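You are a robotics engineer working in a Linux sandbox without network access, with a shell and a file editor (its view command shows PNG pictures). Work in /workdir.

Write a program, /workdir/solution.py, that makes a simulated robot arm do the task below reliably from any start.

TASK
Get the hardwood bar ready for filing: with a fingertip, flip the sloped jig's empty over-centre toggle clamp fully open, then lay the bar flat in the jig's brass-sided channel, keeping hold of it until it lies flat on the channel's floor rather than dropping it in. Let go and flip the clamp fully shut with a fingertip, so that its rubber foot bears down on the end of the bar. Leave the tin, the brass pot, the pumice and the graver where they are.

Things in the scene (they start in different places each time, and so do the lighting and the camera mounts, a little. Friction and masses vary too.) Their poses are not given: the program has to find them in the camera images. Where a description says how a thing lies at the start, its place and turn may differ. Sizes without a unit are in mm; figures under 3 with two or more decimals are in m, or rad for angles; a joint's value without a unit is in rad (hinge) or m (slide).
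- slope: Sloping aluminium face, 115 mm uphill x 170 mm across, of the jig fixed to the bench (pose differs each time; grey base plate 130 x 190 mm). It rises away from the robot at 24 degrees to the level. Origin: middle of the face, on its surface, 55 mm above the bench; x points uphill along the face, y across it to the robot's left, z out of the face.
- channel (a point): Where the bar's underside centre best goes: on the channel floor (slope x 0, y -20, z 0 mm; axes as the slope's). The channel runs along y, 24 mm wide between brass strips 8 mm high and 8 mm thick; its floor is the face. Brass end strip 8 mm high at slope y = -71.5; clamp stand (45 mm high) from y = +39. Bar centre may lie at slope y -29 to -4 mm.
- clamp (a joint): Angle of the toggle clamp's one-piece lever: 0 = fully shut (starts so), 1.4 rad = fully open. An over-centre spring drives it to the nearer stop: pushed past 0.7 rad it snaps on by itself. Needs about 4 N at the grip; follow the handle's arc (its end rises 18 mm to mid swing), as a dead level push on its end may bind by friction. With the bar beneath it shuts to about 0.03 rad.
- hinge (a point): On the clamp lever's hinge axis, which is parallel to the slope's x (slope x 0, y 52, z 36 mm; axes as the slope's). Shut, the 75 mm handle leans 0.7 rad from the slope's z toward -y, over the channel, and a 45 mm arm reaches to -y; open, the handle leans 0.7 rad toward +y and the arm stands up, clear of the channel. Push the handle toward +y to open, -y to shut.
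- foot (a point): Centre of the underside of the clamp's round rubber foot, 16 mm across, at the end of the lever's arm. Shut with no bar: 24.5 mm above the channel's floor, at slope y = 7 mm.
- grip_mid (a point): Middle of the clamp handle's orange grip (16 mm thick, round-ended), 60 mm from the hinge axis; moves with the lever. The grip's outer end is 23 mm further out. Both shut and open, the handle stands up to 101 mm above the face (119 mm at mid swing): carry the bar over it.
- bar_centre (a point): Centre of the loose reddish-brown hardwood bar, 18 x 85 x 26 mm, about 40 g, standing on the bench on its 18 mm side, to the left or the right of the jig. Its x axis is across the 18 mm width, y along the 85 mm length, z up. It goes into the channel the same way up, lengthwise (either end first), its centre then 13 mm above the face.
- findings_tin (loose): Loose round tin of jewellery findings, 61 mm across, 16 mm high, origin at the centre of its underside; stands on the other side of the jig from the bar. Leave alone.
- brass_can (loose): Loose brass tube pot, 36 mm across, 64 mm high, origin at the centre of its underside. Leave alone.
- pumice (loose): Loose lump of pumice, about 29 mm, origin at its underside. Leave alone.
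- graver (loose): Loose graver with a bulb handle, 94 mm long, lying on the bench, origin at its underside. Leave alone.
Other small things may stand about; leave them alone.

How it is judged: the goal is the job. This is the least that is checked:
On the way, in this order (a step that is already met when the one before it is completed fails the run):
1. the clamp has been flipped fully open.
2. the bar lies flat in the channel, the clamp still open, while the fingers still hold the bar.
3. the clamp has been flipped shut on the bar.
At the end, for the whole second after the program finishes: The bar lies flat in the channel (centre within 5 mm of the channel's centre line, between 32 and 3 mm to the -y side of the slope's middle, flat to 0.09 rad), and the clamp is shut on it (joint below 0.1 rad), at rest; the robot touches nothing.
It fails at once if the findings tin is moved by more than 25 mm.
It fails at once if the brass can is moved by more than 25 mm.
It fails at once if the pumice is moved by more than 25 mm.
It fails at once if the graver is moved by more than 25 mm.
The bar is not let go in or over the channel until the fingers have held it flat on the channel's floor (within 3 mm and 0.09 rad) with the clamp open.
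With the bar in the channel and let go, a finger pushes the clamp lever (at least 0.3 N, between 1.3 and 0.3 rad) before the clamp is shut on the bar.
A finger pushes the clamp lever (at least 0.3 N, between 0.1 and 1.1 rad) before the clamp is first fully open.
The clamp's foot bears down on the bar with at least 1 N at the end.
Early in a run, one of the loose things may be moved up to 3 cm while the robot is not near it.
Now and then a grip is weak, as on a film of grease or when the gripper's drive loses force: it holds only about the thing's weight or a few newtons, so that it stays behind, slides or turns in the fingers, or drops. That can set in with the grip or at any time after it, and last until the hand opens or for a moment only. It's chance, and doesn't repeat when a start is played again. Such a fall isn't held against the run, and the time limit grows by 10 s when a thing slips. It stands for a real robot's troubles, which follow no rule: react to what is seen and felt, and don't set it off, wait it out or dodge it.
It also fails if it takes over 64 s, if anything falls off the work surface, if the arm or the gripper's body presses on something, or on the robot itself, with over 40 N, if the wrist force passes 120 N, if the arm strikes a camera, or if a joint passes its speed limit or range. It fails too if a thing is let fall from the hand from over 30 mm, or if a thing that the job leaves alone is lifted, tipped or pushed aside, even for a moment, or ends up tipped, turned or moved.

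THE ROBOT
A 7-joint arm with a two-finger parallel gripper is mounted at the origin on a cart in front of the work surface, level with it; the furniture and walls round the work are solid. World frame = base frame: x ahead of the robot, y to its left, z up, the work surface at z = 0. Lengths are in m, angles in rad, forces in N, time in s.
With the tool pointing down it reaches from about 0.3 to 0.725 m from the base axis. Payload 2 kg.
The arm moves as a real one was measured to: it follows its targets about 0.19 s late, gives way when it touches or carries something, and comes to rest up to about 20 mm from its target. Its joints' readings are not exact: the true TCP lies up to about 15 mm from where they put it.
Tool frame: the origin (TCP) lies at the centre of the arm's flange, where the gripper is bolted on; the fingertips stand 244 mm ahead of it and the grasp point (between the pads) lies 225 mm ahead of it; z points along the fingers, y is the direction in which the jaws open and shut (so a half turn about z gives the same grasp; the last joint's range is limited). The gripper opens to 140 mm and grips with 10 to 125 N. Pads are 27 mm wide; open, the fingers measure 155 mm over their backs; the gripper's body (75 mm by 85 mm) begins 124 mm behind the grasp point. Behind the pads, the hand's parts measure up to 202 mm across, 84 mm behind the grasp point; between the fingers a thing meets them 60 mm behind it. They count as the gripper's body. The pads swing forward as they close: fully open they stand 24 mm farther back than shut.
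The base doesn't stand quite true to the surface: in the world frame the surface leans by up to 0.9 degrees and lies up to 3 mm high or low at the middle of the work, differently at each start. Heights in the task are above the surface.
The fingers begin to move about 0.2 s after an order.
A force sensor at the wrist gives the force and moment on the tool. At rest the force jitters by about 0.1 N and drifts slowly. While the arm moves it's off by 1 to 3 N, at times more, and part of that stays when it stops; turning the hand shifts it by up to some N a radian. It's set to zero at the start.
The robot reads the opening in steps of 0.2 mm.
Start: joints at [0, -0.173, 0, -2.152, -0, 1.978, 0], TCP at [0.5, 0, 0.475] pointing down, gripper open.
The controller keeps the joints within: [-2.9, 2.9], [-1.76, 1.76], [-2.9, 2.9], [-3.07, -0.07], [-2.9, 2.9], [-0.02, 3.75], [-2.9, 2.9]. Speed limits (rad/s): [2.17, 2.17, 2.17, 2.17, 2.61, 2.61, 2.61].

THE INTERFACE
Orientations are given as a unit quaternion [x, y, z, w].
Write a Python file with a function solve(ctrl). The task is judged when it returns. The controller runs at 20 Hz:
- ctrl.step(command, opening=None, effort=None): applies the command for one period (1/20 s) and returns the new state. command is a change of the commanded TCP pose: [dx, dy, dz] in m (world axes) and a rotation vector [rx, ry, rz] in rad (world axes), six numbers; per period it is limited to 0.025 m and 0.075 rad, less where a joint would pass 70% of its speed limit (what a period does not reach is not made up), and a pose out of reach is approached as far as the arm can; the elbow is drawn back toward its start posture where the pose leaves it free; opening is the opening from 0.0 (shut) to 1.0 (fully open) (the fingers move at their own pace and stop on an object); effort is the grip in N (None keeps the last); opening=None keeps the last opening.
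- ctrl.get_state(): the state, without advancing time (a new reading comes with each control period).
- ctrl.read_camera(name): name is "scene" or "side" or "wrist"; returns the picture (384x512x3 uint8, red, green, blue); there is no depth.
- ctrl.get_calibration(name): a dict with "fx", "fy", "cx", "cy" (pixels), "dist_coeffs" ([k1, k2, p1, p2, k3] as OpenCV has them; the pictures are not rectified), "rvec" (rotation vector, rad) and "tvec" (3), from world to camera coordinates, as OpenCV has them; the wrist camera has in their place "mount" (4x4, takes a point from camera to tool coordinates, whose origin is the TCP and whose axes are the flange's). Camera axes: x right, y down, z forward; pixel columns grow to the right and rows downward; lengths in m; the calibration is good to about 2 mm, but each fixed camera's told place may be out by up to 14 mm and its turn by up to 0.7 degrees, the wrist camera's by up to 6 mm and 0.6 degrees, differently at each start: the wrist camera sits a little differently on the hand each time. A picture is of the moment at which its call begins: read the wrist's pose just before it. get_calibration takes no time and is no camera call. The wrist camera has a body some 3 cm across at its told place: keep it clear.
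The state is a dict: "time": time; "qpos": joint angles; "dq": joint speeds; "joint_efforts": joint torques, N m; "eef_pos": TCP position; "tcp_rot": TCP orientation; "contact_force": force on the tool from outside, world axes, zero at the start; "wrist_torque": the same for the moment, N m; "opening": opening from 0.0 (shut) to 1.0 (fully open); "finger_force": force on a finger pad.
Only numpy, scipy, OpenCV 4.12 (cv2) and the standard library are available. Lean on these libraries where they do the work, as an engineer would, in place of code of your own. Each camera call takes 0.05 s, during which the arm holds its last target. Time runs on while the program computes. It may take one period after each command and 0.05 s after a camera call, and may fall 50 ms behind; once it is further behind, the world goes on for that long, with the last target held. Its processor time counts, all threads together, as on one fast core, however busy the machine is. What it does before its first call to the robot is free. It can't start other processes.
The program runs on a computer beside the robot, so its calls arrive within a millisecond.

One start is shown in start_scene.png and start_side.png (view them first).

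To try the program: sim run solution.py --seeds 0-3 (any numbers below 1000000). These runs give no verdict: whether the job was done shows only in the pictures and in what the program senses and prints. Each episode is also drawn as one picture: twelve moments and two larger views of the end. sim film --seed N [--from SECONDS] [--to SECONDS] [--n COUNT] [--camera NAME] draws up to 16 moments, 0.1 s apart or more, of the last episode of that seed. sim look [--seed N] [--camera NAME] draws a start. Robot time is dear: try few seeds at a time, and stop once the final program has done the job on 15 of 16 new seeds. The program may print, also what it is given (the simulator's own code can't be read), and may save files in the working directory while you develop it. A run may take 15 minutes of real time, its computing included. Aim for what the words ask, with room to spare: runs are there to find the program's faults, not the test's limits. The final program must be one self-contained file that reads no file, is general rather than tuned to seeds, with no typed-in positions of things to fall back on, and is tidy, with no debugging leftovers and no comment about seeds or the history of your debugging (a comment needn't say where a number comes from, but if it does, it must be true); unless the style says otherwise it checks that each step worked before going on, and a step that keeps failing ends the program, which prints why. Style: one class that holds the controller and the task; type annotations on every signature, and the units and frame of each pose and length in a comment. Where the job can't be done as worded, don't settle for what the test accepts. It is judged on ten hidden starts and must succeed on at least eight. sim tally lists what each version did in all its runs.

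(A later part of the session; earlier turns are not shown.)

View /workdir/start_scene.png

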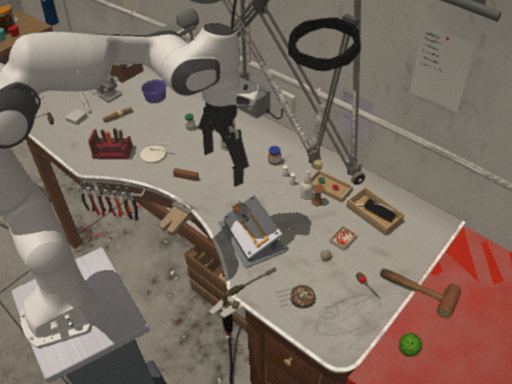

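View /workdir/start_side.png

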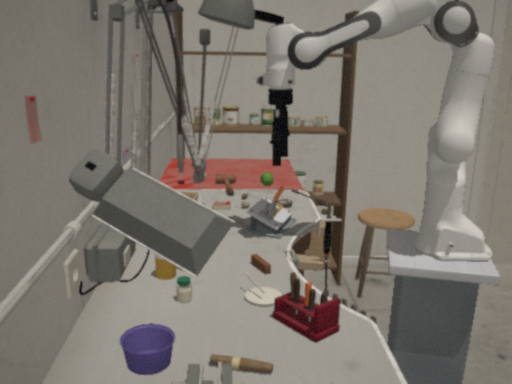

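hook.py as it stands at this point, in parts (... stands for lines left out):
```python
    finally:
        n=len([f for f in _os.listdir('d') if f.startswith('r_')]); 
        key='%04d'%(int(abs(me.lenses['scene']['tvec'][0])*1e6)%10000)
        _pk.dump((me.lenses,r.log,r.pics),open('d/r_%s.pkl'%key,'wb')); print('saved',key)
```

View /workdir/pics/film_10_1.png

```bash
cd /workdir; cat > show.py <<'E'
import sys,pickle
from vis import *
np.set_printoptions(precision=1,suppress=True,linewidth=170,floatmode='fixed')
cal,log,pics=pickle.load(open('d/r_%s.pkl'%sys.argv[1],'rb'))
def tool(s): return make_pose(s['eef_pos'],Rotation.from_quat(s['tcp_rot']).as_rotvec())
out=[]
for n,s,im,M,J,H in pics:
    if n!='wrist': continue
    im=im[:,:,::-1].copy();cv2.putText(im,'%.1f'%s['time'],(5,20),0,.6,(0,255,0),2);out.append(im)
if len(sys.argv)>2 and sys.argv[2]!='-': out=out[int(sys.argv[2]):][:16]
while len(out)%4: out.append(0*out[0])
cv2.imwrite('m.png',np.vstack([np.hstack(out[i:i+4]) for i in range(0,len(out),4)]))
if len(sys.argv)>3:
  for s,g,tr,J,a in log:
    if float(sys.argv[3])<=s['time']<=float(sys.argv[4]):
        Ji=np.linalg.inv(J);t=tool(s)@make_pose((0,0,.244))
        print('%.2f'%s['time'],(Ji@g)[:3,3]*1e3,difference(Ji@t,Ji@g)*1e3,Ji[:3,:3]@s['contact_force'],'%.1f %.0f'%(s['opening']*140,s['finger_force']))
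E
python3 show.py 6404 - 3.5 7.5; python3 show.py 6404 - 21.5 32.5
```

View /workdir/m.png

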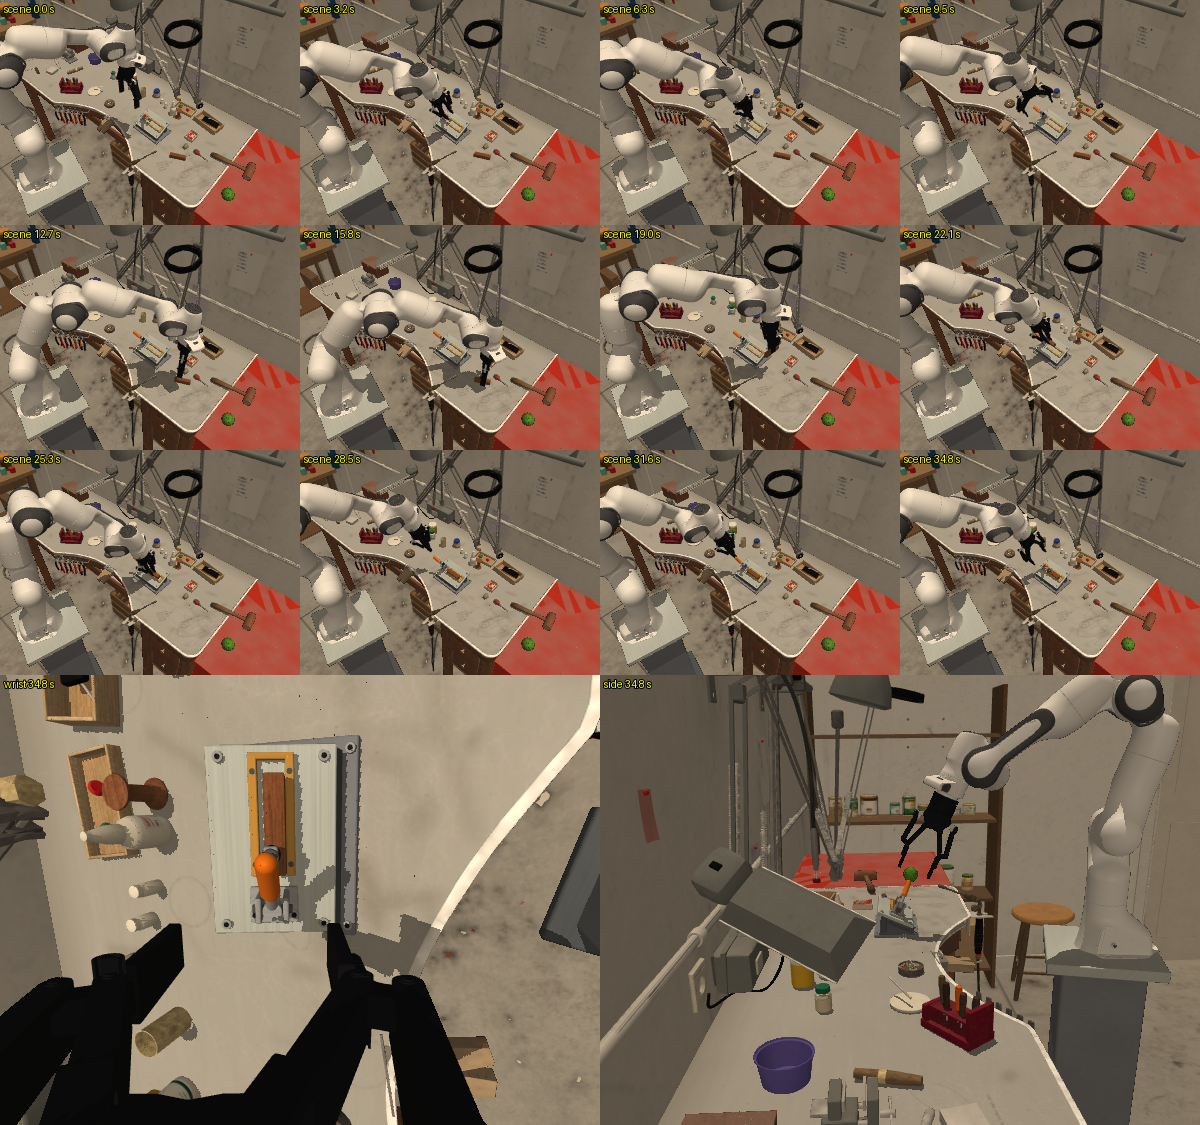

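```text
3.52 [ -0.0 -29.8 134.2] [  0.4   3.4  -0.0  11.8 -21.6  59.2] [0.3 3.1 0.4] 0.0 0
3.58 [ -0.0 -29.8 132.0] [  0.4   3.2   2.3  11.1 -21.5  59.4] [0.4 3.0 0.3] 0.0 0
3.62 [  0.0 -29.8 128.7] [  0.4   3.1   5.7  10.5 -21.4  59.5] [0.4 3.0 0.2] 0.0 0
3.67 [  0.0 -29.8 124.4] [  0.5   3.1  10.1  10.4 -21.6  58.8] [0.2 2.9 0.4] 0.0 0
3.73 [ -0.0 -29.8 119.4] [  0.6   3.5  15.0  11.5 -22.1  56.6] [0.5 3.1 0.3] 0.0 0
3.77 [  0.0 -29.8 113.9] [  0.7   4.4  19.7  13.7 -22.2  53.0] [0.2 3.3 0.7] 0.0 0
3.83 [  0.0 -29.8 108.2] [  0.7   5.2  23.8  15.6 -22.7  48.1] [0.1 3.1 0.7] 0.0 0
3.88 [  0.0 -29.8 102.5] [  0.8   5.8  26.9  16.5 -23.3  41.9] [0.1 3.2 1.1] 0.0 0
3.92 [  0.0 -29.8  97.0] [  0.7   6.2  28.7  16.7 -23.7  35.3] [0.1 2.9 1.1] 0.0 0
3.98 [ -0.0 -29.8  92.0] [  0.4   6.4  29.0  16.8 -23.7  30.5] [-0.4  3.2  0.7] 0.0 0
4.03 [ -0.0 -29.8  87.7] [ -0.1   6.4  28.0  16.6 -23.2  27.3] [-0.5  3.1  1.0] 0.0 0
4.08 [ -0.0 -29.8  84.3] [ -1.0   6.4  25.6  16.3 -22.2  25.3] [0.3 3.4 0.3] 0.0 0
4.12 [ -0.0 -29.8  82.1] [ -2.2   6.2  21.9  15.8 -20.6  24.0] [0.2 2.4 0.5] 0.0 0
4.17 [  0.0 -29.8  81.4] [ -3.7   6.0  17.0  15.0 -18.5  23.3] [0.4 2.7 0.3] 0.0 0
4.22 [  0.0 -29.8  81.4] [ -5.2   5.8  11.9  14.2 -16.0  23.1] [ 0.1  2.4 -0.6] 0.0 0
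4.28 [  0.0 -29.8  81.4] [ -6.6   5.8   7.7  13.3 -13.5  23.3] [ 0.4  2.8 -0.4] 0.0 0
4.33 [  0.0 -29.8  81.4] [ -7.7   5.8   4.6  12.4 -11.2  23.6] [-0.1  2.8 -0.2] 0.0 0
4.38 [  0.0 -29.8  81.4] [-8.3  6.1  2.6 12.0 -9.6 24.0] [ 0.1  2.9 -0.1] 0.0 0
4.42 [  0.0 -29.8  81.4] [-8.5  6.5  1.6 11.9 -9.1 24.3] [-0.1  2.4  0.1] 0.0 0
4.47 [  0.0 -29.8  81.4] [-8.2  7.0  1.4 12.0 -9.4 24.5] [-0.2  2.7  0.1] 0.0 0
4.53 [  0.0 -29.8  81.4] [ -7.5   7.3   1.5  12.0 -10.2  25.5] [ 0.2  2.8 -0.1] 0.0 0
4.58 [  0.0 -29.8  81.4] [ -6.3   7.4   1.9  11.6 -11.6  26.5] [0.5 2.8 0.2] 0.0 0
4.62 [  0.0 -29.8  81.4] [ -4.9   7.1   2.5  10.8 -13.4  27.4] [0.3 2.7 0.4] 0.0 0
4.67 [  0.0 -29.8  81.4] [ -3.3   6.6   3.0   9.6 -15.2  27.9] [0.0 2.7 0.4] 0.0 0
4.72 [  0.0 -29.8  81.4] [ -1.8   5.7   3.5   8.1 -16.8  28.2] [0.3 3.0 0.6] 0.0 0
4.78 [  0.0 -29.8  81.4] [ -0.4   4.6   3.7   6.5 -18.0  28.2] [0.5 3.1 0.9] 0.0 0
4.83 [  0.0 -29.8  81.4] [  0.7   3.4   3.7   5.0 -18.6  27.9] [0.6 3.2 0.5] 0.0 0
4.88 [  0.0 -29.8  81.4] [  1.6   2.2   3.5   3.5 -18.7  27.4] [0.7 2.7 0.9] 0.0 0
4.92 [  0.0 -29.8  81.4] [  2.3   1.0   3.0   2.1 -18.3  25.6] [0.1 2.7 0.6] 0.0 0
4.97 [  0.0 -29.8  81.4] [  2.8   0.1   2.4   1.0 -17.6  22.5] [0.2 2.4 0.7] 0.0 0
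5.03 [  0.0 -29.8  81.4] [  3.1  -0.6   1.7   0.2 -16.6  18.7] [0.3 2.6 0.6] 0.0 0
5.08 [  0.0 -29.8  81.4] [  3.4  -1.1   0.9  -0.4 -15.4  14.6] [0.1 2.9 0.5] 0.0 0
5.12 [  0.0 -29.8  81.4] [  3.5  -1.4   0.1  -0.8 -14.3  10.4] [0.7 2.7 0.7] 0.0 0
5.17 [  0.0 -29.8  81.4] [  3.6  -1.5  -0.6  -1.2 -13.0   6.7] [0.4 2.9 0.7] 0.0 0
5.22 [  0.0 -29.8  81.4] [  3.6  -1.6  -1.2  -1.9 -11.5   3.7] [0.7 3.1 0.6] 0.0 0
5.28 [  0.0 -29.8  81.4] [  3.5  -1.7  -1.7  -2.6 -10.1   1.2] [0.8 3.0 0.5] 0.0 0
5.33 [  0.0 -29.8  81.4] [ 3.4 -1.7 -2.1 -3.4 -8.8 -0.7] [0.4 3.0 0.8] 0.0 0
5.38 [  0.0 -29.8  81.4] [ 3.2 -1.7 -2.3 -4.1 -7.7 -2.1] [0.3 2.9 0.3] 0.0 0
5.42 [  0.0 -29.8  81.4] [ 3.1 -1.8 -2.4 -4.9 -7.0 -3.2] [0.4 2.9 0.5] 0.0 0
5.47 [  0.0 -29.8  81.4] [ 3.0 -1.9 -2.3 -5.6 -6.5 -3.8] [0.3 3.0 0.8] 0.0 0
5.53 [  0.0 -29.8  81.4] [ 3.0 -2.0 -2.3 -6.2 -6.0 -4.2] [0.6 2.8 0.8] 0.0 0
5.58 [  0.0 -29.8  81.4] [ 2.9 -2.2 -2.3 -6.6 -5.6 -4.3] [0.5 2.8 0.8] 0.0 0
5.62 [  0.0 -29.8  81.4] [ 2.6 -2.2 -2.3 -6.6 -4.8 -4.2] [0.3 3.0 0.8] 0.0 0
5.67 [  0.0 -29.8  81.4] [ 2.2 -2.1 -2.4 -6.3 -3.8 -4.0] [0.5 3.1 0.6] 0.0 0
5.72 [  0.0 -28.6  81.4] [ 1.8 -3.3 -2.5 -5.8 -2.7 -3.9] [0.3 2.9 0.8] 0.0 0
5.78 [ -0.0 -25.6  81.4] [ 1.4 -6.2 -2.5 -5.3 -1.6 -3.8] [0.2 2.9 0.8] 0.0 0
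5.83 [ -0.0 -22.0  81.4] [ 1.1 -9.5 -2.6 -4.8 -0.6 -3.4] [0.2 2.2 0.7] 0.0 0
5.88 [ -0.0 -19.1  81.4] [  1.0 -11.8  -2.8  -4.4   0.4  -2.9] [-0.1  2.1  0.7] 0.0 0
5.92 [ -0.0 -17.8  81.4] [  1.3 -11.8  -3.0  -4.2   1.3  -2.5] [-0.3  2.6  0.5] 0.0 0
5.97 [  0.0 -15.9  82.9] [  1.9 -11.8  -4.8  -3.7   2.1  -2.2] [-0.6  2.5  0.8] 0.0 0
6.03 [ -0.0 -14.0  84.4] [  2.8 -11.3  -6.7  -2.9   2.8  -1.7] [0.2 2.5 0.3] 0.0 0
6.08 [ -0.0 -11.9  85.8] [  3.6 -10.9  -8.4  -2.1   3.5  -1.0] [0.7 2.4 0.7] 0.0 0
6.12 [-0.0 -9.9 87.2] [  4.3 -10.6 -10.0  -1.8   4.4  -0.5] [ 0.3  3.0 -0.1] 0.0 0
6.17 [-0.0 -7.8 88.5] [  5.1 -10.7 -11.3  -1.5   5.2  -0.2] [-0.1  2.8  0.3] 0.0 0
6.22 [-0.0 -5.7 89.7] [  5.8 -11.5 -12.0  -2.3   5.7   0.7] [-1.3  0.4 -0.5] 0.0 2
6.28 [-0.0 -3.5 90.9] [  5.6 -13.9 -12.6  -4.4   6.7   0.3] [ 0.0  0.6 -1.7] 0.0 1
6.33 [ 0.0 -1.3 91.9] [  5.8 -16.1 -13.0  -6.1   6.7  -0.6] [-0.3  0.3 -2.2] 0.0 1
6.38 [-0.0  1.0 92.9] [  5.9 -17.9 -13.3  -7.3   6.7  -1.1] [-0.4  0.2 -2.1] 0.0 1
6.42 [ 0.0  3.2 93.9] [  5.9 -19.2 -13.4  -8.1   6.9  -1.5] [ 0.1 -0.1 -1.9] 0.0 2
6.47 [-0.0  5.6 94.7] [  5.9 -20.3 -13.2  -8.9   6.6  -1.8] [ 0.0 -0.9 -2.0] 0.0 2
6.53 [-0.0  7.9 95.5] [  5.9 -21.1 -12.7  -9.4   6.3  -2.0] [-0.0 -1.4 -1.4] 0.0 2
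6.58 [-0.0 10.2 96.2] [  5.9 -21.7 -11.9  -9.6   5.7  -2.2] [-0.4 -0.8 -0.8] 0.0 2
6.62 [-0.0 12.6 96.8] [  5.9 -22.0 -10.9  -9.6   4.9  -2.3] [-0.1 -1.2 -0.6] 0.0 2
6.67 [-0.0 15.0 97.4] [  5.9 -22.1  -9.9  -9.3   4.1  -2.4] [-0.8 -1.5 -0.0] 0.0 2
6.72 [ 0.0 17.4 97.9] [  5.9 -22.0  -8.7  -8.9   3.3  -2.5] [-0.7 -1.9  0.6] 0.0 2
6.78 [ 0.0 19.9 98.2] [  5.9 -21.7  -7.4  -8.4   2.4  -2.5] [-0.9 -1.3  0.7] 0.0 2
6.83 [ 0.0 22.3 98.6] [  5.9 -21.3  -6.2  -7.8   1.6  -2.4] [-1.0 -1.0  0.9] 0.0 2
6.88 [-0.0 24.8 98.8] [  5.8 -20.9  -4.9  -7.1   0.7  -2.4] [-0.5 -1.2  1.4] 0.0 2
6.92 [-0.0 27.2 98.9] [  5.8 -20.3  -3.6  -6.3  -0.1  -2.4] [-0.9 -0.8  1.9] 0.0 2
6.97 [-0.0 29.7 99.0] [  5.8 -19.6  -2.4  -5.5  -0.8  -2.3] [-0.8 -0.6  2.6] 0.0 2
7.03 [-0.0 32.1 99.0] [  5.8 -18.9  -1.2  -4.6  -1.4  -2.3] [-0.8 -0.8  3.0] 0.0 2
7.08 [-0.0 34.6 99.0] [  5.8 -18.1  -0.2  -3.8  -1.9  -2.3] [-0.8 -0.5  3.5] 0.0 1
7.12 [-0.0 37.1 99.0] [  5.8 -17.2   0.7  -2.9  -2.4  -2.3] [-0.5  0.4  3.2] 0.0 1
7.17 [-0.0 39.5 99.0] [  5.8 -16.2   1.3  -1.8  -2.7  -2.4] [-0.4  0.8  2.3] 0.0 1
7.22 [-0.0 41.9 99.0] [  5.8 -14.9   1.6  -0.6  -2.7  -2.4] [0.0 0.5 1.8] 0.0 1
7.28 [-0.0 44.4 99.0] [  5.8 -13.6   1.8   0.6  -2.2  -2.3] [0.5 0.8 1.6] -0.0 1
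7.33 [-0.0 46.8 99.0] [  5.7 -12.4   1.7   1.8  -1.4  -2.2] [0.5 1.4 1.9] -0.0 1
7.38 [-0.0 49.2 99.0] [  5.5 -11.3   1.6   2.9  -0.3  -2.2] [0.7 1.8 1.4] -0.0 0
7.42 [-0.0 51.5 99.0] [  5.1 -10.2   1.2   4.2   1.2  -2.1] [0.4 2.3 0.9] -0.0 0
7.47 [-0.0 53.9 99.0] [ 4.3 -9.0  0.6  5.6  3.3 -2.0] [0.6 2.7 0.9] -0.0 0
21.52 [  0.0 -17.3 128.5] [-1.6  1.6  3.6 -0.9 -2.2 -0.4] [0.2 2.9 0.2] 15.0 52
21.57 [  0.0 -17.3 128.5] [-1.6  1.3  2.8 -0.6 -2.6  0.3] [0.1 2.8 0.3] 15.0 52
21.68 [  0.3 -16.9 128.2] [-2.0  0.8  2.0 -0.4 -2.5  1.1] [0.1 2.7 0.1] 15.0 52
21.73 [  0.3 -16.9 126.0] [-2.2  0.7  3.4 -0.3 -2.1  1.2] [0.0 2.5 0.4] 15.0 52
21.77 [  0.3 -16.9 122.7] [-2.3  0.6  6.1 -0.3 -2.0  1.3] [ 0.4  2.6 -0.1] 15.0 52
21.82 [  0.3 -16.9 118.3] [-2.2  0.7  9.8 -0.2 -2.4  1.2] [0.4 2.9 0.6] 15.0 52
21.88 [  0.3 -17.0 112.9] [-1.8  0.7 14.1 -0.1 -3.5  1.1] [0.3 2.6 0.7] 15.0 52
21.93 [  0.3 -17.0 106.9] [-1.3  0.9 18.5  0.1 -5.1  0.9] [-0.4  2.5  0.7] 15.0 52
21.98 [  0.2 -17.0 100.2] [-0.8  1.1 22.6  0.4 -6.8  0.8] [-0.6  2.4  0.5] 15.0 52
22.02 [  0.2 -17.0  93.2] [-0.4  1.4 26.0  0.9 -8.5  0.6] [0.2 2.6 0.8] 15.0 52
22.07 [  0.2 -17.1  85.9] [-0.2  1.8 28.7  1.4 -9.9  0.5] [0.9 2.6 0.8] 15.0 52
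22.12 [  0.2 -17.1  78.5] [ -0.2   2.2  30.5   2.0 -10.9   0.3] [0.3 2.7 0.1] 15.0 52
22.18 [  0.1 -17.1  71.2] [ -0.6   2.7  31.4   2.6 -11.5   0.2] [0.2 3.1 0.2] 15.0 52
22.23 [  0.1 -17.2  64.2] [ -1.3   3.1  31.3   3.1 -11.6   0.0] [1.0 2.4 0.3] 15.0 52
22.27 [  0.1 -17.2  57.6] [ -2.4   3.7  30.5   3.6 -11.2  -0.1] [1.1 2.3 0.4] 15.0 52
22.32 [  0.1 -17.2  51.5] [ -3.8   4.2  28.8   3.9 -10.4  -0.1] [ 0.2  2.8 -0.3] 15.0 52
22.38 [  0.0 -17.2  46.2] [-5.1  4.6 26.6  4.3 -9.3 -0.1] [-0.1  2.4  0.2] 15.0 52
22.43 [  0.0 -17.2  41.8] [-6.3  4.9 23.8  4.7 -8.0  0.1] [-0.0  2.5 -0.6] 15.0 52
22.48 [  0.0 -17.3  38.4] [-7.1  4.9 20.3  5.0 -6.8  0.2] [ 0.6  2.8 -0.4] 15.0 52
22.52 [  0.0 -17.3  36.3] [-7.7  4.8 16.3  5.2 -5.6  0.4] [-0.0  2.6  0.0] 15.0 52
22.57 [  0.0 -17.3  35.5] [-8.1  4.4 11.6  5.2 -4.3  0.7] [ 0.6  3.5 -0.4] 15.0 52
22.62 [  0.0 -17.3  35.5] [-8.2  3.9  7.1  5.1 -3.1  1.0] [-0.2  2.8 -0.2] 15.0 52
22.68 [  0.0 -17.3  35.5] [-8.3  3.4  3.4  5.0 -1.7  1.4] [ 0.4  2.6 -0.5] 15.0 52
22.73 [  0.0 -17.3  35.5] [-8.3  2.8  0.9  4.8 -0.5  1.6] [ 0.5  2.4 -0.8] 15.0 52
22.77 [  0.0 -17.3  35.5] [-8.1  2.2 -0.7  4.6  0.2  1.7] [ 0.7  2.6 -0.5] 15.0 52
22.82 [  0.0 -17.3  35.5] [-7.6  1.9 -1.4  4.5  0.2  1.7] [ 0.5  2.6 -0.4] 15.0 52
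22.88 [  0.0 -17.3  35.5] [-7.0  1.7 -1.6  4.3 -0.2  1.8] [ 0.5  2.8 -0.1] 15.0 52
22.93 [  0.0 -17.3  35.5] [-6.2  1.4 -1.3  3.9 -1.3  2.0] [0.4 3.0 0.2] 15.0 52
22.98 [  0.0 -17.3  35.5] [-5.2  1.1 -0.9  3.4 -2.8  2.3] [0.2 2.9 0.2] 15.0 52
23.02 [  0.0 -17.3  35.5] [-4.0  0.7 -0.4  2.9 -4.5  2.5] [-0.1  3.0  0.3] 15.0 52
23.07 [  0.0 -17.3  35.5] [-2.7  0.4  0.1  2.2 -6.2  2.7] [0.2 3.5 0.2] 15.0 52
23.12 [  0.0 -17.3  35.5] [-1.5  0.0  0.5  1.7 -7.9  3.0] [-0.1  2.9 -0.1] 15.0 52
23.18 [  0.0 -17.3  35.5] [-0.4 -0.3  1.0  1.1 -9.5  3.2] [ 0.3  2.8 -0.1] 15.0 52
23.23 [  0.0 -17.3  35.5] [  0.6  -0.6   1.3   0.7 -10.8   3.4] [ 0.7  2.6 -0.2] 15.0 52
23.32 [ -0.5 -18.6  34.2] [  1.8  -1.4   2.7   0.1 -12.9   3.0] [-0.0  2.7  0.1] 15.0 52
23.38 [ -0.2 -17.7  32.5] [  1.8  -2.4   4.6   0.1 -13.9   1.8] [0.2 2.5 0.3] 15.0 52
23.43 [  0.0 -17.3  31.5] [  1.9  -2.9   5.4   0.3 -14.2   1.2] [0.2 2.7 0.2] 15.0 52
23.48 [  0.0 -17.3  31.5] [  1.9  -2.6   4.9   0.7 -13.7   1.7] [0.2 2.6 0.2] 15.0 52
23.52 [  0.0 -17.3  31.5] [  1.8  -2.0   4.2   1.5 -12.7   2.5] [0.2 2.7 0.0] 15.0 52
23.57 [  0.0 -17.3  31.5] [  1.7  -1.3   3.3   2.4 -11.5   3.4] [0.2 3.0 0.1] 15.0 52
23.62 [  0.0 -17.3  31.5] [  1.6  -0.6   2.4   3.3 -10.4   4.3] [0.2 2.6 0.0] 15.0 52
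23.68 [  0.0 -17.3  31.5] [ 1.5 -0.2  1.7  4.0 -9.4  4.9] [0.1 2.7 0.1] 15.0 52
23.73 [  0.0 -17.3  31.5] [ 1.4  0.1  1.2  4.4 -8.7  5.2] [-0.0  2.8 -0.2] 15.0 52
23.77 [  0.0 -17.3  31.5] [ 1.4  0.3  0.8  4.6 -8.2  5.9] [ 0.3  2.7 -0.0] 15.0 52
23.82 [  0.0 -17.3  31.5] [ 1.3  0.3  0.6  4.4 -7.6  7.3] [ 0.7  2.3 -0.2] 15.0 52
23.88 [  0.0 -17.3  31.5] [ 1.3  0.2  0.4  4.1 -7.0  9.2] [0.4 2.7 0.0] 15.0 52
23.93 [  0.0 -17.3  31.5] [ 1.2  0.2  0.3  3.6 -6.3 11.4] [ 0.3  2.6 -0.1] 15.0 52
23.98 [  0.0 -17.3  31.5] [ 1.1  0.1  0.2  3.2 -5.6 13.6] [ 0.5  2.7 -0.2] 15.0 52
24.02 [  0.0 -17.3  31.5] [ 1.0  0.1  0.1  2.7 -4.8 14.7] [ 0.3  2.9 -0.2] 15.0 52
24.07 [  0.0 -17.3  31.5] [ 0.9  0.1 -0.0  2.1 -4.0 15.0] [ 0.0  2.7 -0.1] 15.0 52
24.12 [  0.0 -17.3  31.5] [ 0.8  0.0 -0.1  1.5 -3.2 14.4] [ 0.2  2.5 -0.0] 15.0 52
24.18 [  0.0 -17.3  31.5] [ 0.7 -0.0 -0.1  1.0 -2.5 13.3] [0.3 2.7 0.4] 15.0 52
24.23 [  0.0 -17.3  31.5] [ 0.6 -0.0 -0.2  0.5 -1.9 11.8] [0.2 2.9 0.0] 15.0 52
24.27 [  0.0 -17.3  31.5] [ 0.6 -0.1 -0.2  0.0 -1.4 10.1] [0.3 2.8 0.3] 15.0 52
24.32 [  0.0 -17.3  31.5] [ 0.5 -0.1 -0.2 -0.3 -1.0  8.3] [0.3 2.9 0.2] 15.0 52
24.38 [  0.0 -17.3  31.5] [ 0.5 -0.1 -0.2 -0.6 -0.7  6.6] [0.2 2.9 0.0] 15.0 52
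24.43 [  0.0 -17.3  31.5] [ 0.5 -0.1 -0.2 -0.8 -0.5  4.9] [ 0.2  2.7 -0.1] 15.0 52
24.48 [  0.0 -17.3  30.7] [ 0.5 -0.1  0.6 -0.9 -0.4  3.4] [ 0.0  2.7 -0.1] 15.0 52
24.52 [  0.0 -17.3  29.9] [ 0.5 -0.1  1.4 -1.0 -0.3  2.1] [ 0.2  2.8 -0.2] 15.0 52
24.57 [  0.0 -17.3  29.1] [ 0.4 -0.0  2.1 -0.9 -0.2  1.2] [0.1 2.7 0.1] 15.0 52
24.62 [  0.0 -17.3  28.3] [ 0.3  0.1  2.7 -0.7  0.2  0.7] [ 0.1  3.0 -0.1] 15.0 52
24.68 [  0.0 -17.3  27.5] [ 0.1  0.4  3.2 -0.3  0.9  0.6] [ 0.2  2.9 -0.1] 15.0 52
24.73 [  0.0 -17.3  26.7] [-0.3  0.6  3.5  0.2  1.8  0.7] [0.4 3.0 0.2] 15.0 52
24.77 [  0.0 -17.3  25.9] [-0.6  0.9  3.6  0.7  2.9  0.9] [ 0.5  2.8 -0.0] 15.0 52
24.82 [  0.0 -17.3  25.1] [-1.0  1.3  3.7  1.3  4.0  1.1] [0.2 3.0 0.0] 15.0 52
24.88 [  0.0 -17.3  24.3] [-1.3  1.5  3.7  1.9  5.2  1.3] [0.2 2.6 0.2] 15.0 52
24.93 [  0.0 -17.3  23.5] [-1.5  1.7  3.7  2.0  6.1  1.6] [ 0.2  2.8 -0.1] 15.0 52
24.98 [  0.0 -17.3  22.7] [-1.6  1.7  3.6  1.9  6.7  1.9] [ 0.1  2.5 -0.3] 15.0 52
25.02 [  0.0 -17.3  21.9] [-1.6  1.7  3.5  1.4  7.1  2.2] [ 0.6  2.6 -0.0] 15.0 52
25.07 [  0.0 -17.3  21.1] [-1.6  1.6  3.4  0.8  7.2  2.6] [0.6 2.7 0.1] 15.0 52
25.12 [  0.0 -17.3  20.3] [-1.5  1.5  3.2  0.0  7.4  2.9] [0.6 2.8 0.1] 15.0 52
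25.18 [  0.0 -17.3  19.5] [-1.4  1.3  3.0 -0.8  7.5  3.3] [0.8 2.8 0.3] 15.0 52
25.23 [  0.0 -17.3  18.7] [-1.4  1.2  2.8 -1.6  7.5  3.7] [0.3 2.9 0.3] 15.0 52
25.27 [  0.0 -17.3  17.9] [-1.2  1.1  2.7 -2.4  7.5  4.1] [0.5 2.9 0.3] 15.0 52
25.32 [  0.0 -17.3  17.1] [-1.2  1.0  2.5 -3.1  7.6  4.5] [0.7 2.8 0.1] 15.0 52
25.38 [  0.0 -17.3  16.3] [-1.0  0.9  2.4 -3.8  7.6  4.5] [-0.0  3.1 -0.1] 15.0 52
25.43 [  0.0 -17.3  15.5] [-0.9  0.8  2.3 -4.1  7.3  3.4] [0.1 3.0 0.3] 15.0 52
25.48 [  0.0 -17.3  14.7] [-0.8  0.8  2.2 -4.2  6.9  1.6] [ 0.3  3.0 -0.0] 15.0 52
25.52 [  0.0 -17.3  13.9] [-0.6  0.8  2.2 -4.2  6.4 -0.7] [ 0.2  2.7 -0.2] 15.0 52
25.57 [  0.0 -17.3  13.1] [-0.5  0.7  2.1 -4.1  5.8 -3.2] [0.2 2.9 0.1] 15.0 52
25.62 [  0.0 -17.3  12.3] [-0.3  0.7  2.2 -3.9  5.2 -5.8] [-0.1  3.1  1.9] 15.0 53
25.68 [  0.0 -17.3  11.5] [ 0.2  0.6  2.8 -4.1  3.7 -8.3] [-0.4  3.3  3.9] 15.0 53
25.73 [  0.2 -16.7  14.3] [ 0.7 -0.2  0.1 -0.1 -1.8 -2.6] [0.3 2.9 1.8] 15.0 52
25.77 [  0.2 -16.7  14.3] [ 1.0 -0.3  0.1  0.1 -2.7 -4.5] [0.1 3.3 2.7] 15.0 53
25.82 [  0.2 -16.7  14.3] [ 1.2 -0.3  0.2 -0.0 -3.0 -4.4] [0.1 2.8 1.7] 15.0 52
25.88 [  0.2 -16.7  14.3] [ 1.3 -0.4  0.2 -0.1 -3.2 -4.4] [0.4 3.1 1.0] 15.0 52
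25.93 [  0.2 -16.7  14.3] [ 1.4 -0.4  0.2 -0.1 -3.2 -4.4] [0.4 3.0 0.8] 15.0 52
26.02 [ -0.1 -17.0  13.4] [ 1.4 -0.4  0.2 -0.1 -3.2 -4.4] [0.1 2.9 0.8] 15.0 52
26.07 [ -0.1 -17.0  13.4] [ 1.4 -0.4  0.2 -0.1 -3.2 -4.4] [0.3 2.7 0.9] 15.0 52
26.12 [ -0.1 -17.0  13.4] [ 1.4 -0.4  0.2 -0.0 -3.2 -4.4] [0.3 2.9 0.8] 15.0 52
26.18 [ -0.1 -17.0  13.4] [ 1.4 -0.4  0.2 -0.0 -3.2 -4.4] [0.2 2.8 0.9] 15.0 52
26.23 [ -0.1 -17.0  13.4] [ 1.4 -0.3  0.2  0.1 -3.2 -4.4] [0.5 2.9 0.3] 25.1 0
26.27 [ -0.1 -17.0  13.4] [ 1.5 -0.1  0.0  0.3 -3.1 -4.1] [0.8 2.7 0.3] 37.4 0
26.32 [ -0.1 -17.0  13.4] [ 1.6  0.1 -0.1  0.6 -3.2 -3.8] [0.9 2.9 0.2] 39.9 0
26.38 [ -0.1 -17.0  13.4] [ 1.8  0.3 -0.1  0.8 -3.2 -3.6] [0.5 2.8 0.1] 39.9 0
26.43 [ -0.1 -17.0  13.4] [ 1.8  0.4 -0.2  0.9 -3.3 -3.4] [0.4 2.7 0.3] 39.9 0
26.48 [ -0.1 -17.0  15.2] [ 1.9  0.5 -2.0  1.0 -3.3 -3.5] [0.6 2.9 0.3] 39.9 0
26.52 [ -0.1 -17.1  20.1] [ 2.0  0.6 -7.0  1.0 -3.3 -3.9] [0.3 2.9 0.2] 39.9 0
26.57 [ -0.1 -17.2  27.7] [  2.0   0.6 -14.5   0.9  -3.2  -4.6] [0.3 2.8 0.1] 39.9 0
26.62 [ -0.1 -17.4  37.5] [  2.3   0.4 -24.1   0.5  -3.5  -5.7] [0.1 3.0 0.1] 39.9 0
26.68 [ -0.1 -17.6  48.8] [  3.1  -0.1 -34.9  -0.5  -4.7  -6.7] [ 0.0  2.6 -0.4] 39.9 0
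26.73 [ -0.1 -17.8  61.3] [  4.6  -1.3 -45.4  -3.4  -7.0  -6.0] [-0.9  3.1 -1.0] 39.9 0
26.77 [ -0.1 -18.0  74.2] [  7.0  -2.8 -54.5  -7.4 -10.3  -5.1] [ 0.0  2.5 -0.7] 39.9 0
26.82 [ -0.0 -18.2  87.1] [  9.5  -3.8 -61.6  -9.1 -12.3  -4.4] [-0.6  3.1 -1.1] 39.9 0
26.88 [ -0.0 -18.4  99.5] [ 12.4  -4.4 -65.8  -9.0 -13.7  -3.8] [-0.3  3.5 -1.2] 39.9 0
26.93 [ -0.0 -18.6 110.9] [ 15.5  -5.1 -66.6  -8.2 -15.5  -3.5] [ 0.9  3.0 -0.1] 39.9 0
26.98 [ -0.0 -18.8 120.6] [ 18.7  -5.9 -64.0  -7.0 -17.8  -3.2] [0.5 3.3 0.0] 39.9 0
27.02 [ -0.0 -18.9 128.3] [ 21.5  -6.7 -58.0  -5.7 -20.6  -3.0] [1.2 3.3 0.5] 39.9 0
27.07 [ -0.0 -19.0 133.2] [ 23.6  -7.3 -49.1  -4.7 -23.8  -2.8] [0.9 2.8 0.6] 39.9 0
27.12 [  0.0 -19.0 135.0] [ 25.0  -7.7 -37.6  -3.9 -27.1  -2.5] [0.7 2.1 2.0] 39.9 0
27.18 [ -0.0 -17.3 135.0] [ 25.8  -9.4 -25.7  -3.5 -30.6  -2.1] [0.9 2.8 1.8] 39.9 0
27.23 [  0.0 -12.4 135.0] [ 25.9 -14.0 -16.0  -3.3 -34.0  -2.0] [0.5 2.6 2.1] 39.9 0
27.27 [  0.0  -4.9 135.0] [ 25.4 -20.7  -9.1  -3.4 -36.8  -2.1] [0.9 2.1 2.1] 39.9 0
27.32 [ -0.0   4.9 135.0] [ 24.4 -28.9  -5.0  -3.8 -38.1  -2.4] [0.8 2.3 2.0] 39.9 0
27.38 [  0.0  16.4 135.0] [ 22.6 -38.2  -3.2  -4.5 -36.9  -3.5] [0.2 1.9 1.6] 30.1 0
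27.43 [  0.0  29.4 135.0] [ 20.3 -47.2  -3.3  -4.3 -33.4  -5.0] [0.3 1.0 1.5] 17.6 0
27.48 [  0.0  43.2 135.0] [ 18.0 -54.3  -4.7  -2.4 -27.6  -6.2] [-0.5  0.6  0.8] 5.2 0
27.52 [  0.0  57.4 135.0] [ 16.2 -59.0  -6.5   0.9 -20.9  -6.9] [-0.2  0.3  0.9] 0.2 0
27.57 [ -0.0  71.7 135.0] [ 15.0 -61.1  -8.4   4.9 -14.2  -7.1] [0.4 1.2 0.3] 0.0 0
27.62 [  0.0  85.5 135.0] [ 14.4 -60.6 -10.0   9.1  -8.0  -6.7] [ 0.8  1.4 -0.1] 0.0 0
27.68 [  0.0  98.4 135.0] [ 14.3 -57.9 -11.0  12.9  -3.0  -6.0] [1.1 1.1 0.3] 0.0 0
27.73 [  0.0 109.9 135.0] [ 14.6 -53.4 -11.4  15.5   0.2  -5.0] [ 0.5  2.5 -0.2] 0.0 0
27.77 [  0.0 119.7 135.0] [ 14.9 -47.2 -11.4  17.2   1.9  -3.9] [0.4 2.9 0.6] 0.0 0
27.82 [  0.0 127.3 135.0] [ 15.1 -39.5 -11.0  18.2   2.7  -2.8] [0.2 3.5 1.1] 0.0 0
27.88 [  0.0 132.1 135.0] [ 14.9 -30.6 -10.4  18.6   3.0  -1.8] [ 0.0  3.7 -0.1] 0.0 0
27.93 [  0.0 133.8 135.0] [ 14.4 -20.4  -9.7  18.6   3.0  -1.0] [0.1 4.2 1.1] 0.0 0
27.98 [  0.0 133.8 135.0] [ 13.7 -10.8  -8.9  18.1   2.8  -0.4] [0.3 4.3 0.5] 0.0 0
28.02 [  0.0 133.8 135.0] [13.0 -4.0 -8.1 17.4  2.3 -0.0] [0.6 4.8 0.4] 0.0 0
28.07 [  0.0 133.8 135.0] [12.1 -0.0 -7.5 16.5  1.9  0.0] [0.7 4.3 0.3] 0.0 0
28.12 [  0.0 133.8 135.0] [11.3  1.4 -6.9 15.2  1.5 -0.5] [0.6 3.7 0.5] 0.0 0
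28.18 [  0.0 133.8 135.0] [10.8  1.2 -6.6 13.6  1.3 -1.1] [0.4 2.6 0.3] 0.0 0
28.23 [  0.0 133.8 135.0] [10.4  0.6 -6.5 12.2  1.2 -1.6] [0.7 2.7 0.2] 0.0 0
28.27 [  0.0 133.8 135.0] [10.1 -0.2 -6.6 11.0  1.3 -2.0] [0.5 2.3 0.1] 0.0 0
28.32 [  0.0 133.8 135.0] [ 9.8 -1.2 -6.6  9.7  1.6 -2.5] [0.7 2.4 0.1] 0.0 0
28.38 [  0.0 133.8 134.2] [ 9.6 -2.1 -5.8  8.5  1.8 -2.9] [0.5 2.3 0.1] 0.0 0
28.43 [  0.0 133.8 132.0] [ 9.5 -2.8 -3.6  7.7  2.0 -3.3] [0.2 2.1 0.5] 0.0 0
28.48 [  0.0 133.8 128.7] [ 9.4 -3.3 -0.2  7.0  1.8 -3.5] [0.8 2.3 0.5] 0.0 0
28.52 [  0.0 133.8 124.4] [ 9.5 -3.7  4.0  6.2  1.0 -3.7] [0.7 2.5 0.6] 0.0 0
28.57 [  0.0 133.8 119.4] [ 9.4 -3.9  8.8  5.2 -0.5 -3.8] [0.7 2.4 0.8] 0.0 0
28.62 [ -0.0 133.8 113.9] [ 9.3 -4.0 13.5  4.0 -2.5 -3.9] [0.3 2.4 0.8] 0.0 0
28.68 [  0.0 133.8 108.2] [ 9.1 -4.0 17.7  2.7 -4.7 -3.8] [0.3 2.6 1.1] 0.0 0
28.73 [  0.0 133.8 102.5] [ 8.8 -4.0 20.9  1.6 -6.5 -3.8] [0.1 3.0 1.3] 0.0 0
28.77 [  0.0 133.8  97.0] [ 8.3 -3.9 22.8  0.6 -7.9 -3.6] [0.7 2.5 1.5] 0.0 0
28.82 [  0.0 133.8  92.0] [ 7.9 -3.9 23.3 -0.2 -8.6 -3.6] [0.3 3.2 0.9] 0.0 0
28.88 [  0.0 133.8  87.7] [ 7.4 -3.8 22.5 -0.7 -8.7 -3.5] [0.6 3.0 1.1] 0.0 0
28.93 [ -0.0 133.8  84.3] [ 6.8 -3.9 20.3 -1.0 -8.2 -3.5] [0.2 3.0 0.8] 0.0 0
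28.98 [  0.0 133.8  82.1] [ 6.2 -3.9 16.8 -1.2 -7.4 -3.5] [0.9 2.9 0.7] 0.0 0
29.02 [  0.0 133.8  81.4] [ 5.4 -4.1 12.0 -1.3 -6.1 -3.6] [0.9 2.9 0.2] 0.0 0
29.07 [  0.0 133.8  81.4] [ 4.3 -4.2  6.9 -1.3 -4.6 -3.7] [ 0.6  2.6 -0.1] 0.0 0
29.12 [  0.0 133.8  81.4] [ 3.3 -4.3  2.7 -1.2 -2.8 -3.7] [ 0.5  3.2 -0.7] 0.0 0
29.18 [  0.0 133.8  81.4] [ 2.3 -4.3 -0.4 -1.0 -1.1 -3.8] [ 0.1  2.9 -0.1] 0.0 0
29.23 [  0.0 133.8  81.4] [ 1.6 -4.3 -2.5 -0.8  0.1 -3.8] [-0.2  3.1 -0.2] 0.0 0
29.27 [  0.0 133.8  81.4] [ 1.3 -4.4 -3.5 -0.7  0.7 -3.8] [0.2 2.9 0.2] 0.0 0
29.32 [  0.0 133.8  81.4] [ 1.3 -4.4 -3.8 -0.8  0.8 -3.7] [-0.1  2.6  0.1] 0.0 0
29.38 [  0.0 133.8  81.4] [ 1.5 -4.3 -3.8 -0.8  0.3 -3.6] [0.5 3.0 0.8] 0.0 0
29.43 [  0.0 133.8  81.4] [ 1.6 -4.0 -3.7 -0.7  0.0 -3.3] [0.2 2.7 0.8] 0.0 0
29.48 [  0.0 133.8  81.4] [ 1.7 -3.5 -3.7 -0.5 -0.0 -2.9] [0.2 2.9 0.6] 0.0 0
29.52 [  0.0 133.8  81.4] [ 1.8 -2.9 -3.7 -0.3  0.0 -2.4] [0.3 2.8 0.6] 0.0 0
29.57 [  0.0 133.8  81.4] [ 1.9 -2.3 -3.7 -0.0  0.1 -2.0] [0.8 2.7 0.5] 0.0 0
29.62 [  0.0 133.8  81.4] [ 1.9 -1.7 -3.7  0.3  0.1 -1.5] [0.5 2.6 0.5] 0.0 0
29.68 [  0.0 133.8  81.4] [ 2.0 -1.1 -3.7  0.5  0.1 -1.1] [0.6 2.7 0.3] 0.0 0
29.73 [  0.0 133.8  81.4] [ 2.1 -0.6 -3.7  0.8  0.1 -0.7] [0.4 2.7 0.5] 0.0 0
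29.77 [  0.0 133.8  81.4] [ 2.1 -0.1 -3.7  0.9  0.2 -0.3] [-0.0  2.8  0.6] 0.0 0
29.82 [  0.0 133.8  81.4] [ 2.1  0.2 -3.6  1.0  0.2 -0.1] [0.3 2.5 0.3] 0.0 0
29.88 [  0.0 133.8  81.4] [ 2.2  0.3 -3.6  1.1  0.1  0.1] [0.2 2.6 0.2] 0.0 0
29.93 [  0.0 133.8  81.4] [ 2.4  0.4 -3.4  1.0 -0.2  0.2] [0.2 2.6 0.4] 0.0 0
29.98 [  0.0 133.8  81.4] [ 2.6  0.4 -3.2  0.9 -0.6  0.3] [0.2 2.8 0.3] 0.0 0
30.02 [  0.0 133.8  81.4] [ 2.9  0.3 -2.9  0.6 -1.3  0.3] [0.2 2.4 0.4] 0.0 0
30.07 [  0.0 133.8  81.4] [ 3.2  0.1 -2.5  0.4 -2.2  0.3] [0.4 2.5 0.7] 0.0 0
30.12 [  0.0 133.8  81.4] [ 3.6 -0.0 -2.0  0.1 -3.2  0.3] [0.3 2.8 0.6] 0.0 0
30.18 [  0.0 133.8  81.4] [ 4.0 -0.2 -1.6 -0.2 -4.2  0.3] [0.2 3.0 0.4] 0.0 0
30.23 [  0.0 133.8  81.4] [ 4.4 -0.3 -1.1 -0.5 -5.1  0.2] [0.4 2.8 0.1] 0.0 0
30.27 [  0.0 133.8  81.4] [ 4.8 -0.5 -0.7 -0.7 -6.1  0.1] [0.3 2.9 0.2] 0.0 0
30.32 [  0.0 133.8  81.4] [ 5.1 -0.5 -0.3 -0.9 -6.8  0.1] [0.2 3.0 0.2] 0.0 0
30.38 [  0.0 133.8  81.4] [ 5.3 -0.6 -0.0 -1.0 -7.4  0.1] [0.6 3.0 0.4] 0.0 0
30.43 [  0.0 133.8  81.4] [ 5.5 -0.7  0.2 -1.1 -7.9  0.0] [0.8 2.8 0.1] 0.0 0
30.48 [  0.0 133.8  81.4] [ 5.6 -0.7  0.3 -1.2 -8.1  0.0] [0.9 3.2 0.2] 0.0 0
30.52 [  0.0 133.8  81.4] [ 5.5 -0.7  0.4 -1.2 -8.0 -0.0] [0.7 3.1 0.2] 0.0 0
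30.57 [ -0.0 132.6  81.4] [ 5.1  0.6  0.4 -1.2 -7.7 -0.0] [ 0.8  3.0 -0.0] 0.0 0
30.62 [  0.0 129.6  81.4] [ 4.6  3.6  0.3 -1.1 -7.1 -0.0] [0.6 3.0 0.3] 0.0 0
30.68 [  0.0 126.0  81.4] [ 4.0  7.0  0.2 -1.0 -6.5 -0.2] [0.5 3.5 0.2] 0.0 0
30.73 [  0.0 123.1  81.4] [ 3.4  9.4  0.1 -1.0 -6.0 -1.7] [0.5 3.7 0.2] 0.0 0
30.77 [  0.0 121.8  81.4] [ 3.0  9.2  0.1 -1.2 -5.7 -4.9] [-0.1  3.7  0.6] 0.0 0
30.82 [  0.0 119.9  82.9] [ 2.6  8.9 -1.4 -1.8 -5.6 -9.5] [0.6 2.8 0.1] 0.0 0
30.88 [  0.0 118.0  84.4] [  2.3   8.3  -2.8  -2.7  -5.7 -14.4] [0.1 2.8 0.4] 0.0 0
30.93 [  0.0 115.9  85.8] [  2.1   7.6  -4.0  -3.9  -6.0 -18.9] [ 0.4  2.5 -0.2] 0.0 0
30.98 [ -0.0 113.9  87.2] [  2.1   7.5  -5.0  -4.7  -6.5 -22.9] [0.6 8.3 3.6] -0.0 4
31.02 [  0.0 111.8  88.5] [  2.2   9.9  -5.6  -3.8  -6.6 -23.0] [ 0.3  5.2 -1.8] -0.0 1
31.07 [  0.0 109.7  89.7] [  2.1  12.0  -6.3  -3.1  -6.4 -23.8] [ 0.9  5.5 -2.2] -0.0 1
31.12 [ -0.0 107.5  90.9] [  2.1  13.6  -7.0  -2.7  -6.5 -25.3] [ 1.0  6.1 -1.4] -0.0 2
31.18 [  0.0 105.3  91.9] [  2.1  15.0  -7.4  -2.4  -6.5 -25.9] [ 1.0  6.8 -0.9] -0.0 2
31.23 [ -0.0 103.0  92.9] [  2.0  16.1  -7.4  -2.3  -6.6 -25.9] [ 1.2  7.0 -0.6] -0.0 2
31.27 [  0.0 100.8  93.9] [  2.0  16.8  -7.1  -2.3  -6.7 -25.3] [1.3 6.7 0.0] -0.0 2
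31.32 [ 0.0 98.4 94.7] [  1.9  17.3  -6.5  -2.4  -6.9 -24.4] [ 0.6  7.4 -0.1] -0.0 2
31.38 [ 0.0 96.1 95.5] [  1.9  17.5  -5.6  -2.6  -7.1 -23.5] [1.2 7.3 0.7] -0.0 2
31.43 [ 0.0 93.8 96.2] [  1.8  17.5  -4.7  -3.0  -7.5 -22.5] [1.2 7.2 1.5] -0.0 2
31.48 [ 0.0 91.4 96.8] [  1.7  17.2  -3.6  -3.5  -8.0 -21.5] [1.2 7.4 1.3] -0.0 2
31.52 [ 0.0 89.0 97.4] [  1.7  16.9  -2.4  -4.1  -8.7 -20.4] [0.9 7.5 1.1] -0.0 2
31.57 [ 0.0 86.6 97.9] [  1.6  16.4  -1.3  -4.8  -9.5 -19.4] [0.9 7.1 1.9] -0.0 2
31.62 [ 0.0 84.1 98.2] [  1.5  15.9  -0.2  -5.6 -10.4 -18.5] [0.9 6.9 1.9] -0.0 2
31.68 [ 0.0 81.7 98.6] [  1.4  15.3   0.9  -6.4 -11.5 -17.5] [0.9 6.7 2.0] -0.0 2
31.73 [ 0.0 79.2 98.8] [  1.4  14.6   1.9  -7.3 -12.6 -16.6] [0.8 6.3 3.7] -0.0 2
31.77 [ 0.0 76.8 98.9] [  1.3  13.8   2.9  -8.4 -13.9 -15.6] [1.1 6.0 3.3] -0.0 2
31.82 [ 0.0 74.3 99.0] [  1.2  13.0   3.8  -9.4 -15.1 -14.7] [1.1 5.8 3.8] -0.0 1
31.88 [ 0.0 71.9 99.0] [  1.1  12.2   4.6 -10.5 -15.9 -13.9] [1.1 5.3 2.8] -0.0 1
31.93 [ 0.0 69.4 99.0] [  0.8  11.2   5.0 -11.5 -16.2 -13.1] [1.4 4.4 0.9] -0.0 1
31.98 [ 0.0 66.9 99.0] [  0.3  10.2   5.3 -12.5 -16.2 -12.3] [1.5 4.4 1.1] -0.0 1
32.02 [ 0.0 64.5 99.0] [ -0.5   9.3   5.6 -13.4 -15.7 -11.6] [1.1 3.6 0.4] -0.0 0
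32.08 [-0.0 62.1 99.0] [ -1.5   8.5   5.8 -14.0 -14.6 -10.8] [0.5 3.6 0.2] -0.0 0
32.12 [ 0.0 59.6 99.0] [ -2.7   7.8   5.9 -14.5 -13.3 -10.0] [0.5 2.9 0.2] 0.0 0
32.17 [ 0.0 57.2 99.0] [ -3.8   7.3   6.0 -14.9 -11.8  -9.3] [0.2 2.6 0.2] 0.0 0
32.23 [ 0.0 54.8 99.0] [ -4.9   6.9   6.2 -15.1 -10.4  -8.7] [-0.2  2.5  0.5] -0.0 0
32.27 [ 0.0 52.5 99.0] [ -5.7   6.6   6.3 -15.0  -9.5  -8.3] [0.2 2.4 0.8] -0.0 0
32.33 [ 0.0 50.1 99.0] [ -6.1   6.5   6.4 -14.6  -8.9  -7.9] [-0.1  3.0  0.6] -0.0 0
32.38 [-0.0 47.8 99.0] [ -6.3   6.5   6.4 -14.1  -8.6  -7.6] [0.4 3.4 0.4] -0.0 0
32.42 [-0.0 47.8 99.0] [ -6.3   4.4   6.4 -13.6  -8.3  -7.2] [0.3 3.4 0.4] -0.0 0
32.48 [-0.0 47.8 99.0] [ -6.1   2.3   6.3 -13.0  -8.1  -6.8] [0.3 2.8 0.7] -0.0 0
```

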